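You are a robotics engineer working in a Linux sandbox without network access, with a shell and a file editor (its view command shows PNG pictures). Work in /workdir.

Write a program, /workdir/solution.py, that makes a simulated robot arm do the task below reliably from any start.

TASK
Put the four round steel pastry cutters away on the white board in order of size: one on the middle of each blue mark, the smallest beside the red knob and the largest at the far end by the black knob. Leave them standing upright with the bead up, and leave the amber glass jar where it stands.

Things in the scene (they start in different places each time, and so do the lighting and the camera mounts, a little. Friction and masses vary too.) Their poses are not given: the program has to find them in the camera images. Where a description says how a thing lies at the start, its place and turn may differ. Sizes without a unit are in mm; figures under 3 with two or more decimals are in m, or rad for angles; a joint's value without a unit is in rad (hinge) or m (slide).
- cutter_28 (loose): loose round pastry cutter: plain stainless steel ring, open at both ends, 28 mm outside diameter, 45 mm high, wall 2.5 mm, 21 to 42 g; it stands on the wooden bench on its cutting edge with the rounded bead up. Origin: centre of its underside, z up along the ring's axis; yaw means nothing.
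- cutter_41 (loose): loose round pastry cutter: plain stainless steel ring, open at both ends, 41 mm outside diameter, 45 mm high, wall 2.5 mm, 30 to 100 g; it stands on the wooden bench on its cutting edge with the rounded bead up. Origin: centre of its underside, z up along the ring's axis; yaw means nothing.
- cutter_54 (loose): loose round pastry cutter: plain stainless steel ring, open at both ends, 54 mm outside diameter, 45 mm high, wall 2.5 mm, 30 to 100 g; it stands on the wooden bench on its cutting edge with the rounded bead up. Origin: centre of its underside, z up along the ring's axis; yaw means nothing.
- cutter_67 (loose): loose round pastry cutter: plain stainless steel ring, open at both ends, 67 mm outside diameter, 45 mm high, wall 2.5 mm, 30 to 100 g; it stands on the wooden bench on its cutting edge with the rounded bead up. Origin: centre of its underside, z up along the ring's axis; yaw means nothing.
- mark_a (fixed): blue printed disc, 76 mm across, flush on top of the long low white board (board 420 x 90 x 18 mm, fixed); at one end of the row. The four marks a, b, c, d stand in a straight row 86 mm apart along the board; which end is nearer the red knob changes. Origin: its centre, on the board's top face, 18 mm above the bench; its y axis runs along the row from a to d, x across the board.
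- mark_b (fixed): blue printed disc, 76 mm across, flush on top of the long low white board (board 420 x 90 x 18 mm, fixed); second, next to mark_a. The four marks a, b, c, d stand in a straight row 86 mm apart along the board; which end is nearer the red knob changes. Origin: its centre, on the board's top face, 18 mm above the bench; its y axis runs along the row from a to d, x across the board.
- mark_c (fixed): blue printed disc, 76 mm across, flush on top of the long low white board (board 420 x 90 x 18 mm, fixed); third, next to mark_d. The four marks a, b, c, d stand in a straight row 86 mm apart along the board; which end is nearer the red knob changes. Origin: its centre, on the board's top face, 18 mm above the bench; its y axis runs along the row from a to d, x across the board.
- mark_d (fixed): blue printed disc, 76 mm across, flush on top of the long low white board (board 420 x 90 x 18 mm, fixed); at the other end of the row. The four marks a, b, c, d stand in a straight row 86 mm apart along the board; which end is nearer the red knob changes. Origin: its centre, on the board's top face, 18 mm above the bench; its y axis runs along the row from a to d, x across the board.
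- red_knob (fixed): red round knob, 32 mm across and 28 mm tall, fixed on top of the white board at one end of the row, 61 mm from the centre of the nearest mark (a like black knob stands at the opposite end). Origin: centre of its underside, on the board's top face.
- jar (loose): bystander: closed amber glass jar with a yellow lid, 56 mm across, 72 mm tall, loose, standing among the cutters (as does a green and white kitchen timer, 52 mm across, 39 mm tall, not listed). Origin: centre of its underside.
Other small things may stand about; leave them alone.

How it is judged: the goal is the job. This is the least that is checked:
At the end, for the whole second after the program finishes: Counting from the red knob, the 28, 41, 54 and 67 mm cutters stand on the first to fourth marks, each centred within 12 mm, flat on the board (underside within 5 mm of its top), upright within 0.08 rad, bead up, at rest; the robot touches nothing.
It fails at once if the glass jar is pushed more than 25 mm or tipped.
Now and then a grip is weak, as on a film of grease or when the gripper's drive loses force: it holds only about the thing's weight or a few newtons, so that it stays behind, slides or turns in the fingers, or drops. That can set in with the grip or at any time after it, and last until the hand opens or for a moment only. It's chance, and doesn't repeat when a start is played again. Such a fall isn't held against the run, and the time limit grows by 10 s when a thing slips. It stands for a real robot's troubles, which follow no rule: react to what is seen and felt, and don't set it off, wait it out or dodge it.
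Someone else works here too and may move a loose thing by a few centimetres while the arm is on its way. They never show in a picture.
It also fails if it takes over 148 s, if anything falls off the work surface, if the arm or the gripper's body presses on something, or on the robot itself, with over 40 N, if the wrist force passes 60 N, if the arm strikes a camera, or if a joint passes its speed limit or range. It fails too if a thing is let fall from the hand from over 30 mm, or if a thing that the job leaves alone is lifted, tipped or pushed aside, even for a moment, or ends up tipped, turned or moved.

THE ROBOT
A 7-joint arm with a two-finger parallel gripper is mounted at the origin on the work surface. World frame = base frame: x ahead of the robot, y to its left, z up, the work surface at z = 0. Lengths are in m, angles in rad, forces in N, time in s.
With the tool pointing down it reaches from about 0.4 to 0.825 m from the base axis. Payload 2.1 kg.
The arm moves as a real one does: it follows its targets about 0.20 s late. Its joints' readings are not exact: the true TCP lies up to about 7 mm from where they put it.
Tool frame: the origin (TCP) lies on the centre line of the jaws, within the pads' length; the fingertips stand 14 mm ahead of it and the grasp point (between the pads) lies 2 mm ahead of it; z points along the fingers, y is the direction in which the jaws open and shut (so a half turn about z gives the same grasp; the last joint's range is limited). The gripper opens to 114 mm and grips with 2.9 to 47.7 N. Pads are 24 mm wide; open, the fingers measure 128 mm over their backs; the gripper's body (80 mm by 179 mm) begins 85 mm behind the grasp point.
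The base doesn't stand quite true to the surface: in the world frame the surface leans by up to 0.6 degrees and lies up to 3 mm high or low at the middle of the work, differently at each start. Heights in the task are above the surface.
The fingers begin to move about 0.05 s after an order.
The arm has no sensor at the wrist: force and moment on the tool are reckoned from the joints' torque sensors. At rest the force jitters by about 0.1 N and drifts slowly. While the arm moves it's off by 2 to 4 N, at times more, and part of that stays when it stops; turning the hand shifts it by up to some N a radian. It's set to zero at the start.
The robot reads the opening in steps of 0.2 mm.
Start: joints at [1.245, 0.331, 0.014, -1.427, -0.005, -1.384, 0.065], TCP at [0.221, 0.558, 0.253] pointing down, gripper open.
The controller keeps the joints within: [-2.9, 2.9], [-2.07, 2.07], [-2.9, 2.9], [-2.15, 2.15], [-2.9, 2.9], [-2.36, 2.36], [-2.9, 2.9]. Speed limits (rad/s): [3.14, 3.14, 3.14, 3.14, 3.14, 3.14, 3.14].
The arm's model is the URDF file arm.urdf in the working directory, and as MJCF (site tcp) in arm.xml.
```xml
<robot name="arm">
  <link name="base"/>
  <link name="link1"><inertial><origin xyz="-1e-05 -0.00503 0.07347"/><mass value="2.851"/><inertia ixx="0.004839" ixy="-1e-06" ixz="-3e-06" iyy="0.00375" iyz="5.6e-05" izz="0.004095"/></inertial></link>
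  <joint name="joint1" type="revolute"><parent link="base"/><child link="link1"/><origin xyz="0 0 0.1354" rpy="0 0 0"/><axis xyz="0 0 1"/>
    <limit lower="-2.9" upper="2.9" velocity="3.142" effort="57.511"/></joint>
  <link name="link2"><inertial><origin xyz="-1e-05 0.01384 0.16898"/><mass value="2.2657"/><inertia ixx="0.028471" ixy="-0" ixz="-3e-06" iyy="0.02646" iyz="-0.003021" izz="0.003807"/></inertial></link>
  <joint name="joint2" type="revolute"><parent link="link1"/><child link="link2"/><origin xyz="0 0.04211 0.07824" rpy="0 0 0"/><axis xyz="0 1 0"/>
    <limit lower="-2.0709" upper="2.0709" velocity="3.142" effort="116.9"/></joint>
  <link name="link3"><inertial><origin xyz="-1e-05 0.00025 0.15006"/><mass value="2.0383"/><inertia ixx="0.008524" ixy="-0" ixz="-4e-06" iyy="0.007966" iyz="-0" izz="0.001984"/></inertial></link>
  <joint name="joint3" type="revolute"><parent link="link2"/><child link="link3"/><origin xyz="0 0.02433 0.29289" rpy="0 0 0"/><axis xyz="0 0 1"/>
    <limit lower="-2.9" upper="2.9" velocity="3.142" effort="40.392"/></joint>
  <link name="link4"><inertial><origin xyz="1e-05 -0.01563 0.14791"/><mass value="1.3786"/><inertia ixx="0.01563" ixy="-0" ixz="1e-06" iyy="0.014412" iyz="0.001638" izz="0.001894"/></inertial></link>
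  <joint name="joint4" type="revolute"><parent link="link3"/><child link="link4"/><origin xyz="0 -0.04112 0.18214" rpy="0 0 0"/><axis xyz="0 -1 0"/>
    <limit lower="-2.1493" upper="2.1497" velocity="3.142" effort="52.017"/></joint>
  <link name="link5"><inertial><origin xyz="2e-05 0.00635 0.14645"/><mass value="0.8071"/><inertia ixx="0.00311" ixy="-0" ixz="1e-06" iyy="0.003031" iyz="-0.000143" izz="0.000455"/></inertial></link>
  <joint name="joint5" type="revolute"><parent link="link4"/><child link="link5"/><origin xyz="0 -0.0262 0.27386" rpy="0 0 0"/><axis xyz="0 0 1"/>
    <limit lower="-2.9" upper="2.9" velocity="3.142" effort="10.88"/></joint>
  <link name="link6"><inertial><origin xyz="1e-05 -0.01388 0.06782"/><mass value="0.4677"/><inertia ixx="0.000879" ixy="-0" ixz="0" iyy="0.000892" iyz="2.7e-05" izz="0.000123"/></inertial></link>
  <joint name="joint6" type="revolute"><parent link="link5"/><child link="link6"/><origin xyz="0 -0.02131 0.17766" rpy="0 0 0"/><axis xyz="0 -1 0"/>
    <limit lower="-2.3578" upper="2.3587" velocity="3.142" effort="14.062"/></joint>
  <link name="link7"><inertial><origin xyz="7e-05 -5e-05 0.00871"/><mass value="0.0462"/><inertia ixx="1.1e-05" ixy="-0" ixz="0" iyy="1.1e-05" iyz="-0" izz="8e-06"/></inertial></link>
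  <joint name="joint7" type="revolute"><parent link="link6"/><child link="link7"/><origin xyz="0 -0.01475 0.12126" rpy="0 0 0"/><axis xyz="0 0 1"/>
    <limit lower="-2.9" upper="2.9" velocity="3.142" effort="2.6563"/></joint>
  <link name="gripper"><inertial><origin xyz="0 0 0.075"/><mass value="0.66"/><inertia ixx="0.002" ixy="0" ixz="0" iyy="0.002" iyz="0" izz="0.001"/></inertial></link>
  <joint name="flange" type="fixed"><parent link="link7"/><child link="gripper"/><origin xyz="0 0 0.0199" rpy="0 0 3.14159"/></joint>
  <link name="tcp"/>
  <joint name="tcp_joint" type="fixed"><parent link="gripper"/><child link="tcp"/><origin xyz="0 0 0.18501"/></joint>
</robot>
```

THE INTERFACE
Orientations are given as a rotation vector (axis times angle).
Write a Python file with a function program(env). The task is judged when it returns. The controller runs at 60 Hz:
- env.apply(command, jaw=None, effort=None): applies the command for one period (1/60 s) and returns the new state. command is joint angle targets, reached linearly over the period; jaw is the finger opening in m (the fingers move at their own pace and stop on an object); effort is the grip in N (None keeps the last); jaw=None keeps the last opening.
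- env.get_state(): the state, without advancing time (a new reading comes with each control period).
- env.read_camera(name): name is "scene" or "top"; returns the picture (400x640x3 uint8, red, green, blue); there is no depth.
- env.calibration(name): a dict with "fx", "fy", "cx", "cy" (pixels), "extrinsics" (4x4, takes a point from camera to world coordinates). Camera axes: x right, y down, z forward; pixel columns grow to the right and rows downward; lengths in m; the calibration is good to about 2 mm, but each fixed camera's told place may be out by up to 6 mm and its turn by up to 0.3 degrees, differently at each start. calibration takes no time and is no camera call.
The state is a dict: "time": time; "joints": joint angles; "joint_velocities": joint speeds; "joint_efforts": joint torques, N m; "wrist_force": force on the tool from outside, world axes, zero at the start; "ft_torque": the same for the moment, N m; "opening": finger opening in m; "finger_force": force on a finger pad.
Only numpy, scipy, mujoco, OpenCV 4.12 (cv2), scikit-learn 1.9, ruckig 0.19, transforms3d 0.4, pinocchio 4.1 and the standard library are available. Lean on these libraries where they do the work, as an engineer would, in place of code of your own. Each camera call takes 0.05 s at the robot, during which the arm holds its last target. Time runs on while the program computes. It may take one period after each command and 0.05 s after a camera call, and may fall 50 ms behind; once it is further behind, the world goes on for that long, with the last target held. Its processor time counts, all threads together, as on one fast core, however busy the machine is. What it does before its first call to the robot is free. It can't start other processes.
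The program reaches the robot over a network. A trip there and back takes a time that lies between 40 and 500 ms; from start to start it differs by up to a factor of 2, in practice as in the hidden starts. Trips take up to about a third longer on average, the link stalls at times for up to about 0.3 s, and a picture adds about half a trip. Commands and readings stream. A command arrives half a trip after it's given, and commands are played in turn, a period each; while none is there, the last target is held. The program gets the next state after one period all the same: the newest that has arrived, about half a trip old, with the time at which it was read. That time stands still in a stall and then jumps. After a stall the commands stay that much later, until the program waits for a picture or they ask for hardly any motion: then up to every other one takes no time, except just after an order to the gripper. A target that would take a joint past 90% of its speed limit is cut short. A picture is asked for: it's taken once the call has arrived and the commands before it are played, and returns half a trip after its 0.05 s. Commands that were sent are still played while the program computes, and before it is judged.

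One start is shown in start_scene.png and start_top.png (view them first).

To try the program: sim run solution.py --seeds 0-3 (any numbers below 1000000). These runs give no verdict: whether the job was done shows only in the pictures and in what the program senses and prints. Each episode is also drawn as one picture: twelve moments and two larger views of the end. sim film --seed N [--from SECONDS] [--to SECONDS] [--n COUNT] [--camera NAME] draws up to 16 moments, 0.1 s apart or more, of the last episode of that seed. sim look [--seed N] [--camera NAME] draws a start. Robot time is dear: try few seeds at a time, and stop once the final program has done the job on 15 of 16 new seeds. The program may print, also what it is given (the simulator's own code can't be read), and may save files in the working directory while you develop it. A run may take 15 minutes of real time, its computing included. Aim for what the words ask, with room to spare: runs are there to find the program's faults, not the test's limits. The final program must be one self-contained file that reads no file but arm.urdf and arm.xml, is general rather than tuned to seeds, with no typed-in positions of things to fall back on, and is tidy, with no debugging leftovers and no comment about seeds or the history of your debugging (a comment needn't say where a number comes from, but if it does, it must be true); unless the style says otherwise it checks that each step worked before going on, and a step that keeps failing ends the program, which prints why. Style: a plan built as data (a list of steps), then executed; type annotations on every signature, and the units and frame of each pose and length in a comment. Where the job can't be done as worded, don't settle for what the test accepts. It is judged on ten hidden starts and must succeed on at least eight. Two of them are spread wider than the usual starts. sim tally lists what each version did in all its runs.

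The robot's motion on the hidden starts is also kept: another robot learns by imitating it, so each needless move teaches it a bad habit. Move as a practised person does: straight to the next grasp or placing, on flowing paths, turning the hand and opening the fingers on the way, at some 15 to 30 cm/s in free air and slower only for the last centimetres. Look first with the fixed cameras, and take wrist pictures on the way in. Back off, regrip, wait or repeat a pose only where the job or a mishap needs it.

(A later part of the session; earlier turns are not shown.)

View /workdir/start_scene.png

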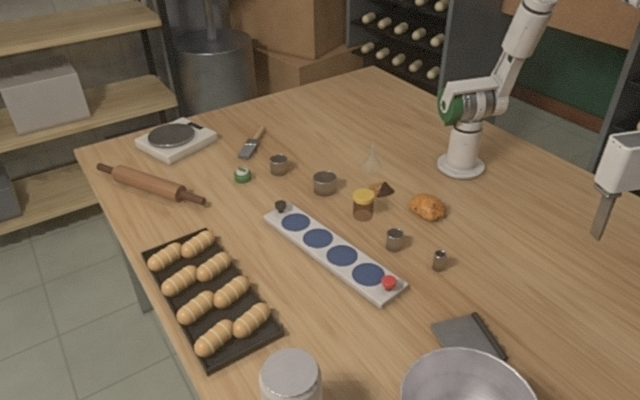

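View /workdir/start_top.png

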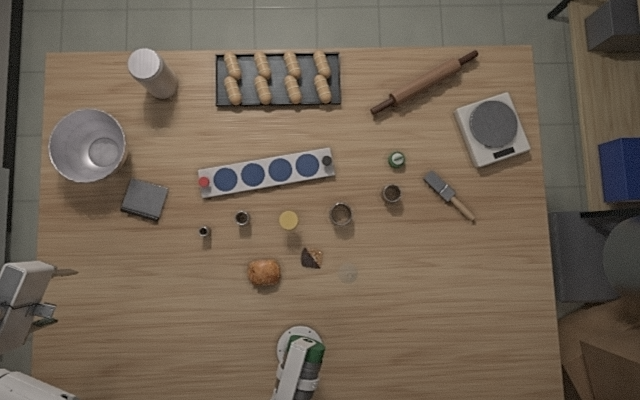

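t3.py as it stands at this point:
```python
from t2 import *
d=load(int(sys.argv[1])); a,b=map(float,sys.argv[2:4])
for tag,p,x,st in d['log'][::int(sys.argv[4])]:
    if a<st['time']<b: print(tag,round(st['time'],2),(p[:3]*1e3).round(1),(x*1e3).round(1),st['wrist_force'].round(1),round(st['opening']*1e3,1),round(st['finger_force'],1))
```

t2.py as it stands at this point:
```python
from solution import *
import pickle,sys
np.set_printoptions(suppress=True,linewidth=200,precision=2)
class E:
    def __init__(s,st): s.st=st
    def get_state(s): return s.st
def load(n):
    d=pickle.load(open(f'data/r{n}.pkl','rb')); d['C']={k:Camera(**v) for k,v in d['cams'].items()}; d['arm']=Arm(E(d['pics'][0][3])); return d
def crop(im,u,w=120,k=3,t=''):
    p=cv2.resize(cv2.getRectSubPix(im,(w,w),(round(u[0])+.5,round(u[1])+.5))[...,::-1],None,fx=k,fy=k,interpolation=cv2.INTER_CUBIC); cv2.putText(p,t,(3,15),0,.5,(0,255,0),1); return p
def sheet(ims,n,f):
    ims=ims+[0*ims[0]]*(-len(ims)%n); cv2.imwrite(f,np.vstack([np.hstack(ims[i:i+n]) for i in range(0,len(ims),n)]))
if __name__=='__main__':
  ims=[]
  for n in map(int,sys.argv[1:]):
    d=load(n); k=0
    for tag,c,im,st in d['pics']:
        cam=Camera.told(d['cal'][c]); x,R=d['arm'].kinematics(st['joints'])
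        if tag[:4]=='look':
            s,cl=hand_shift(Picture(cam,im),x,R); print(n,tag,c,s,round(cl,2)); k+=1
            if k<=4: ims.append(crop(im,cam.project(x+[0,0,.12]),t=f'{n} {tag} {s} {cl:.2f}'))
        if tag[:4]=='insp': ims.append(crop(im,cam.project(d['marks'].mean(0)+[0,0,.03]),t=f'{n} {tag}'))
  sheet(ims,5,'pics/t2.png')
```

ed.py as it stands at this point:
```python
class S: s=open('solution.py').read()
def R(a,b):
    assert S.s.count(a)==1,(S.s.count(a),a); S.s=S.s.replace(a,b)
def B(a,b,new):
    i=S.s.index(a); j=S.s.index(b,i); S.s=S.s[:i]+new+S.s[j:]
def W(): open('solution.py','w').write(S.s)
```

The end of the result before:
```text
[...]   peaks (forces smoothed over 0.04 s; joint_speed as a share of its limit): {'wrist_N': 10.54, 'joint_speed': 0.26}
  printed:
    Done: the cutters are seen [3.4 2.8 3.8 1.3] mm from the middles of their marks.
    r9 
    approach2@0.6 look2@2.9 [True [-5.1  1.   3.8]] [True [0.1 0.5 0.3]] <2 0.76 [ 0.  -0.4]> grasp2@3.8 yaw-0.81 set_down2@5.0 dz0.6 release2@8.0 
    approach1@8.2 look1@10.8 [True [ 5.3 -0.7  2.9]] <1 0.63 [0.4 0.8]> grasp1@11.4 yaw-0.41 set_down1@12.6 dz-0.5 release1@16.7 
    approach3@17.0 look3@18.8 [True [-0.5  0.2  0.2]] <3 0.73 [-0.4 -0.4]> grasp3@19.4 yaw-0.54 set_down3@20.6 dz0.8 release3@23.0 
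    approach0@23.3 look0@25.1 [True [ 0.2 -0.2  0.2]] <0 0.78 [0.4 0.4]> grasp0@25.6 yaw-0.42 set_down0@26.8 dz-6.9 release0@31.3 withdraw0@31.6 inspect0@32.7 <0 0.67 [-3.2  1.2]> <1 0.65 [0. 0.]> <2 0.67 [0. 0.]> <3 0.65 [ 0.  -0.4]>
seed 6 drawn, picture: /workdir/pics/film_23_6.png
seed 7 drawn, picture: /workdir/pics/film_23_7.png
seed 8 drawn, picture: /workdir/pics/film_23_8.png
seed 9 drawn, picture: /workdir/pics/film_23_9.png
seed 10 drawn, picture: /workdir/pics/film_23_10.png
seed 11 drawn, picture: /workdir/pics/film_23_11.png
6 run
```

```bash
cd /workdir; python3 t3.py 7 12.1 13.3 4; cat > t6.py <<'E'
from t2 import *
ims=[]
for n in map(int,sys.argv[1:]):
    d=load(n)
    for tag,c,im,st in d['pics']:
        if tag[:4] in('insp','sear'): ims.append(crop(im,d['C'][c].project(d['marks'].mean(0)+[0,0,.03]),w=130,k=3.5,t=f'{n} {tag}'))
sheet(ims,4,'pics/t2.png')
# side view of commanded + actual paths, speed
d=load(int(sys.argv[1])); L=d['log']; t=np.array([l[3]['time'] for l in L]); X=np.array([l[2] for l in L]); im=np.full((700,1800,3),255,np.uint8)
v=np.linalg.norm(X[6:]-X[:-6],axis=1)/np.maximum(t[6:]-t[:-6],.05)
pl=lambda x,y,c:cv2.polylines(im,[np.c_[x,y].astype(np.int32)],0,c,1,cv2.LINE_AA)
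pl(t[3:-3]*58,330-v*1000,(255,0,0)); s=path_length(X[:,:2]); pl(s*1790/s[-1],690-X[:,2]*1790/s[-1],(0,0,255)); cv2.imwrite('pics/p.png',im)
E
python3 t6.py 4 5 6 7 8 9
```

View /workdir/pics/t2.png

View /workdir/pics/p.png

```text
grasp1 12.16 [ 465.8 -368.7   30. ] [ 466.  -368.5   30.5] [ 0.6 -0.6  0.7] 49.6 0.0
grasp1 12.22 [ 465.8 -368.7   30. ] [ 466.  -368.5   30.3] [ 0.7 -0.7  1.2] 41.3 12.2
set_down1 12.3 [ 465.8 -368.7   30.4] [ 466.1 -368.5   30.3] [ 0.7 -0.6  1.4] 41.3 12.0
set_down1 12.36 [ 465.8 -368.7   32.6] [ 466.1 -368.5   30.3] [ 0.6 -0.6  1.6] 41.3 12.0
set_down1 12.43 [ 465.8 -368.7   38.4] [ 466.1 -368.5   30.3] [ 0.7 -0.8  0.9] 41.5 6.7
set_down1 12.49 [ 465.8 -368.6   48.2] [ 466.2 -368.6   30.1] [ 0.7 -0.7  0.7] 41.7 1.4
set_down1 12.56 [ 466.2 -367.3   59.8] [ 466.1 -368.6   30. ] [ 0.6 -0.7  0.7] 41.7 1.3
set_down1 12.63 [ 467.7 -362.4   71.2] [ 466.  -368.7   30. ] [ 1.2 -0.1  0.4] 41.7 1.2
set_down1 12.69 [ 470.7 -353.    82.7] [ 465.  -369.2   30.9] [ 1.4  0.9 -0.5] 40.3 1.1
set_down1 12.76 [ 474.9 -339.6   93. ] [ 463.5 -368.7   35.6] [ 0.6  0.6 -1.1] 40.0 1.2
set_down1 12.82 [ 479.6 -324.3  101.3] [ 463.  -367.8   44.2] [ 0.2 -0.3 -1.9] 40.0 1.2
set_down1 12.89 [ 484.6 -308.3  107.6] [ 463.3 -367.4   55. ] [ 0.  -0.2 -0.6] 40.0 1.2
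set_down1 12.96 [ 489.8 -291.8  112.5] [ 465.  -364.8   66.8] [-1.5 -1.4 -0.4] 32.1 0.0
set_down1 13.03 [ 493.5 -279.8  115.9] [ 468.7 -356.1   78.1] [-1.1 -0.8  0.2] 27.5 0.0
set_down1 13.09 [ 494.9 -275.2  117.2] [ 473.7 -345.    89. ] [-1.8 -1.   0.3] 26.4 0.0
release1 13.16 [ 494.9 -275.2  117.2] [ 479.9 -331.9   98.6] [ 0.1 -1.   0.3] 26.0 0.0
release1 13.22 [ 494.9 -275.2  117.2] [ 485.1 -316.9  105.9] [-0.5 -1.9 -0.5] 26.0 0.0
release1 13.29 [ 494.9 -275.2  117.2] [ 490.4 -301.1  111.3] [ 1.5 -0.2  0.9] 26.0 0.0
```

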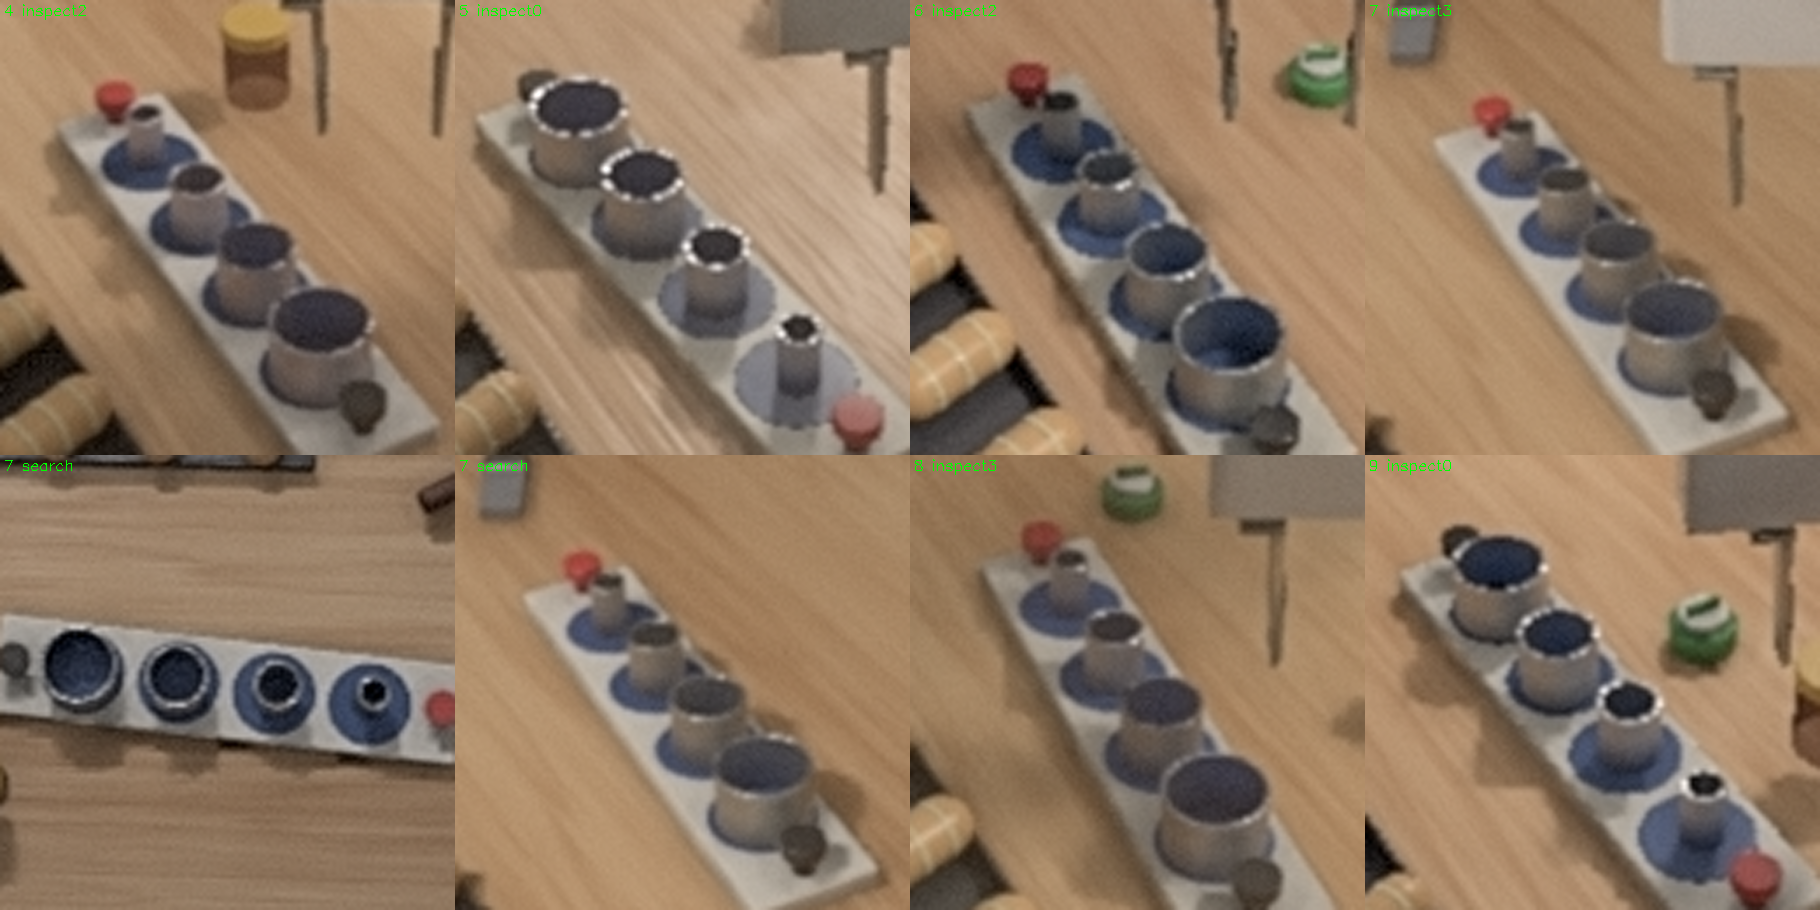

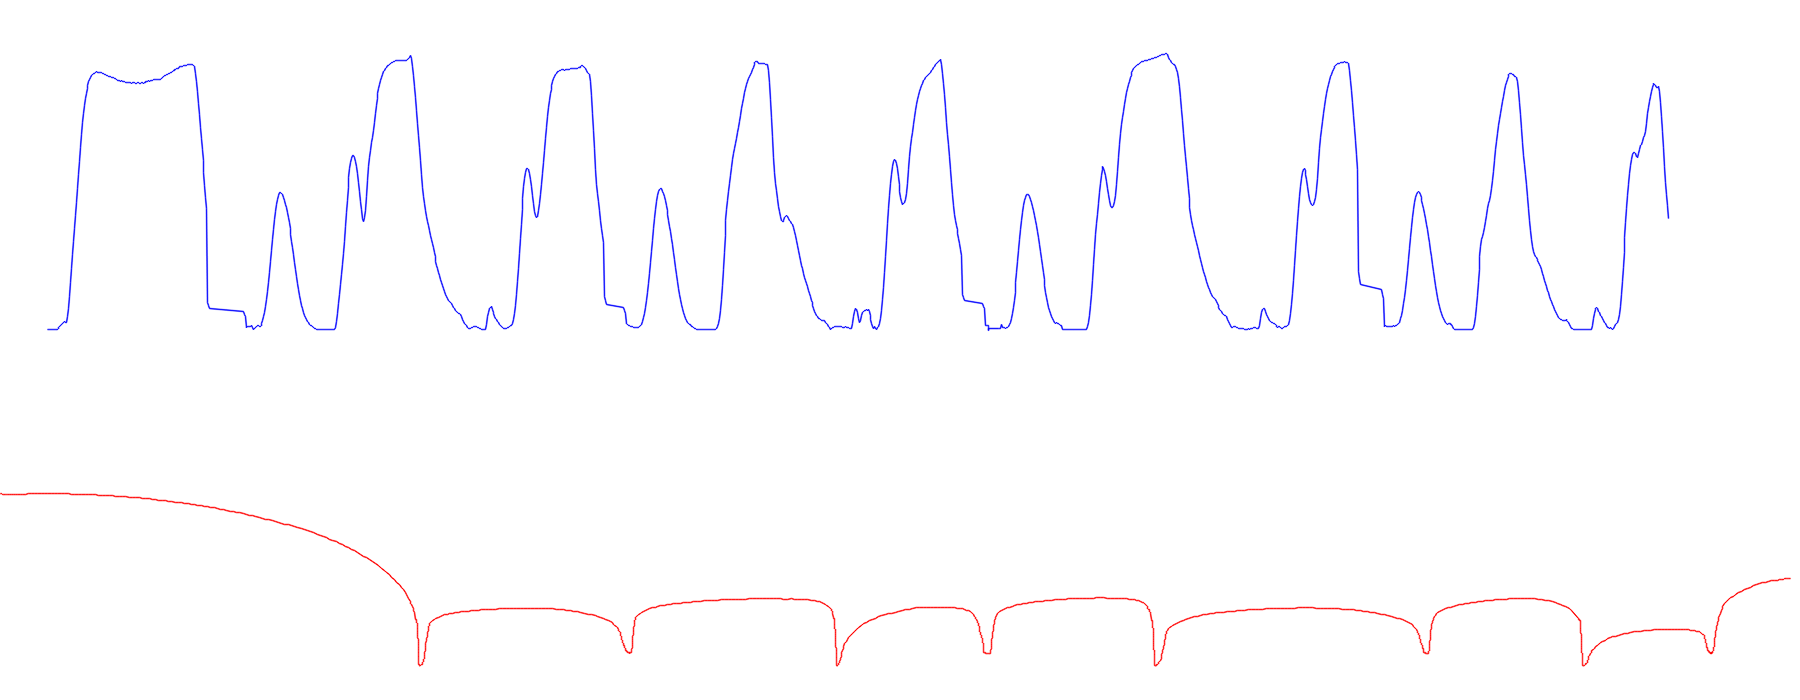

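```bash
cd /workdir; cat > p5.py <<'E'
from ed import *
R('''    light = np.tanh((bead[..., Picture.BRIGHT] - inside[..., Picture.BRIGHT]) / 0.25)
''','''    light = bead[..., Picture.BRIGHT] - inside[..., Picture.BRIGHT]
''')
R("np.where(on_board, 2 * light - 1.2, (light + grey) / 2)","np.where(on_board, 2 * np.tanh(light / 0.15) - 1.25, (np.tanh(light / 0.25) + grey) / 2)")
R("needed.max() + 0.005","needed.max() + 0.012"); R("0.020, 0.022  #","0.020, 0.020  #")
W()
E
python3 p5.py; cat > t7.py <<'E'
from t2 import *
for n in range(4,10):
    d=load(n); b=Bench(d['marks'],d['marks'].copy())
    for tag,c,im,st in d['pics']:
        if c=='scene' and tag[:4] in('','insp'):
            p=Picture(d['C'][c],im); print(n,tag or 'empty',[round(b.look_for(p,i,b.marks[i],.014 if tag else .04)[1],2) for i in range(4)])
E
python3 t7.py
cat > drop.py <<'E'
_ap=Rec.apply; _n={}; _rng=np.random.default_rng()
def _apply(s,q,jaw=None,effort=None):
    if s.tag[:3]=='set':
        if s.tag not in _n: _n[s.tag]=[0,int(_rng.integers(45,95))]
        k=_n[s.tag]; k[0]+=1
        if k[1]<k[0]<k[1]+8: jaw=s.job.arm.held+.003
    return _ap(s,q,jaw,effort)
Rec.apply=_apply
E
cat solution.py rec.py drop.py > devdrop.py; sim run devdrop.py --seeds 12-15
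```

```text
4 empty [0.43, -0.01, -0.0, -0.0]
4 inspect2 [0.64, 0.66, 0.6, 0.64]
5 empty [-0.23, -0.26, -0.0, -0.0]
5 inspect0 [0.68, 0.66, 0.64, 0.64]
6 empty [0.47, -0.11, -0.0, -0.0]
6 inspect2 [0.67, 0.64, 0.6, 0.62]
7 empty [0.2, -0.01, -0.0, 0.23]
7 inspect3 [0.6, 0.58, 0.49, 0.52]
8 empty [0.2, -0.13, -0.0, -0.0]
8 inspect3 [0.63, 0.63, 0.53, 0.63]
9 empty [-0.13, -0.1, -0.0, -0.0]
9 inspect0 [0.66, 0.65, 0.66, 0.65]
seed 12: stopped at 18.04 s: the program stopped with an error, or used up its computing time (18.04 s, 0.38 s of it while the program computed)
  peaks (forces smoothed over 0.04 s; joint_speed as a share of its limit): {'wrist_N': 45.67, 'joint_speed': 0.36}
  printed:
    Traceback (most recent call last):
      File "/workdir/devdrop.py", line 911, in run
        getattr(self, step.action)(step.cutter)
        ~~~~~~~~~~~~~~~~~~~~~~~~~~^^^^^^^^^^^^^
      File "/workdir/devdrop.py", line 946, in g
        r.job=self; r.tag=f'{n}{a[0] if a and isinstance(a[0],int) else ""}'; out.append(('\n' if n=='approach' else '')+f"{r.tag}@{self.arm.state['time']:.1f}"); x=f(self,*a)
                                                                                                                                                                     ~^^^^^^^^^
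      File "/workdir/devdrop.py", line 843, in set_down
        raise Mishap("it slipped from the fingers")
    program.Mishap: it slipped from the fingers
    
    During handling of the above exception, another exception occurred:
    
    Traceback (most recent call last):
      File "/workdir/devdrop.py", line 961, in program
        _program(r)
        ~~~~~~~~^^^
      File "/workdir/devdrop.py", line 927, in program
        Job(env).run()
        ~~~~~~~~~~~~^^
      File "/workdir/devdrop.py", line 918, in run
        self.recover(step.cutter)
        ~~~~~~~~~~~~^^^^^^^^^^^^^
      File "/workdir/devdrop.py", line 946, in g
        r.job=self; r.tag=f'{n}{a[0] if a and isinstance(a[0],int) else ""}'; out.append(('\n' if n=='approach' else '')+f"{r.tag}@{self.arm.state['time']:.1f}"); x=f(self,*a)
                                                                                                                                                                     ~^^^^^^^^^
      File "/workdir/devdrop.py", line 879, in recover
        arm.follow(np.array([arm.pose, clear]), FREE_SPEED)
        ~~~~~~~~~~^^^^^^^^^^^^^^^^^^^^^^^^^^^^^^^^^^^^^^^^^
      File "/workdir/devdrop.py", line 736, in follow
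        raise Mishap("the hand met something")
    program.Mishap: the hand met something
    5.5 s: set_down, 67 mm cutter: it slipped from the fingers
    17.1 s: set_down, 54 mm cutter: it slipped from the fingers
    r13 
    approach3@0.4 look3@2.8 [True [-4.2  6.1 -0.9]] [True [1.2 0.4 0.5]] <3 0.59 [0.8 0.8]> grasp3@3.4 yaw-0.83 set_down3@4.6 recover3@5.5 release3@5.5 <3 0.62 [-25.6  24.8]> <3 -0.00 [-72. -72.]> 
    approach3@6.5 look3@7.4 [True [-0.4  0.1  0.5]] <3 0.63 [0.4 0.4]> grasp3@7.8 yaw-0.81 set_down3@9.0 dz0.8 release3@12.1 
    approach2@12.3 look2@13.7 [True [ 1.7  0.6 -0.5]] <2 0.65 [0.4 0.8]> grasp2@14.1 yaw-0.49 set_down2@15.3 recover2@17.1 release2@17.1
seed 13: ran (18.26 s, 0.66 s of it while the program computed)
  peaks (forces smoothed over 0.04 s; joint_speed as a share of its limit): {'wrist_N': 3.95, 'joint_speed': 0.37}; upsets: ['cutter_28 was moved 32 mm at 2.1 s']
  printed:
    5.9 s: set_down, 54 mm cutter: it slipped from the fingers
    11.8 s: set_down, 28 mm cutter: it slipped from the fingers
    Stopped: the 28 mm cutter is not to be seen standing
    r11 
    approach2@0.5 look2@2.5 [True [-5.   4.9  0.8]] [True [1.4 0.8 0.8]] <2 0.37 [0.4 0.4]> <2 0.37 [0.4 0.4]> <2 0.37 [0.4 0.4]> grasp2@3.2 yaw-0.91 set_down2@4.5 recover2@5.9 release2@5.9 <2 0.53 [-35.6  34. ]> <2 -0.00 [-72. -72.]> 
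    approach0@6.6 look0@7.7 [True [ 0.2 -0.1  0. ]] <0 0.12 [-2.4 -6.4]> <0 0.48 [-16.8 -26.4]> grasp0@8.2 yaw-0.76 set_down0@9.7 recover0@11.8 release0@11.8 <0 0.16 [-52.  54.]> <0 0.38 [ 58.4 -26.4]> search@12.6
seed 14: ran (13.63 s, 0.55 s of it while the program computed)
  peaks (forces smoothed over 0.04 s; joint_speed as a share of its limit): {'wrist_N': 15.93, 'joint_speed': 0.23}
  printed:
    7.0 s: set_down, 41 mm cutter: it slipped from the fingers
    Stopped: the 41 mm cutter is not to be seen standing
    r10 
    approach1@0.5 look1@3.1 [True [-2.9  4.2 -0.8]] [True [1.8 4.3 2.7]] <1 0.57 [-0.4  1.2]> grasp1@3.9 yaw-0.72 set_down1@5.2 recover1@7.0 release1@7.0 <1 0.16 [-62. -72.]> <1 -0.00 [-72. -72.]> search@8.3
seed 15: ran (23.88 s, 0.61 s of it while the program computed)
  peaks (forces smoothed over 0.04 s; joint_speed as a share of its limit): {'wrist_N': 9.46, 'joint_speed': 0.26}
  printed:
    6.7 s: set_down, 67 mm cutter: it slipped from the fingers
    17.0 s: set_down, 41 mm cutter: it slipped from the fingers
    Stopped: the 41 mm cutter is not to be seen standing
    r12 
    approach3@0.4 look3@3.2 [True [-3.3  2.2  1.3]] [True [1.1 1.5 1. ]] <3 0.62 [0.4 0. ]> grasp3@3.9 yaw-0.67 set_down3@5.0 recover3@6.7 release3@6.7 <3 -0.00 [-72. -72.]> <3 0.62 [24.4 -9.6]> 
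    approach3@7.9 look3@8.6 [True [-0.9  0.3 -0.1]] <3 0.63 [-0.4  0. ]> <3 0.63 [0. 0.]> grasp3@9.0 yaw-0.43 set_down3@10.2 dz0.2 release3@11.9 
    approach1@12.1 look1@13.7 [True [ 0.2 -0.1  0. ]] <1 0.56 [0.4 0. ]> grasp1@14.2 yaw-0.60 set_down1@15.4 recover1@17.0 release1@17.0 <1 0.15 [-69.6 -63.6]> <1 0.10 [  8.  -43.6]> search@18.2
seed 12 drawn, picture: /workdir/pics/film_27_12.png
seed 13 drawn, picture: /workdir/pics/film_27_13.png
seed 14 drawn, picture: /workdir/pics/film_27_14.png
seed 15 drawn, picture: /workdir/pics/film_27_15.png
4 run
```

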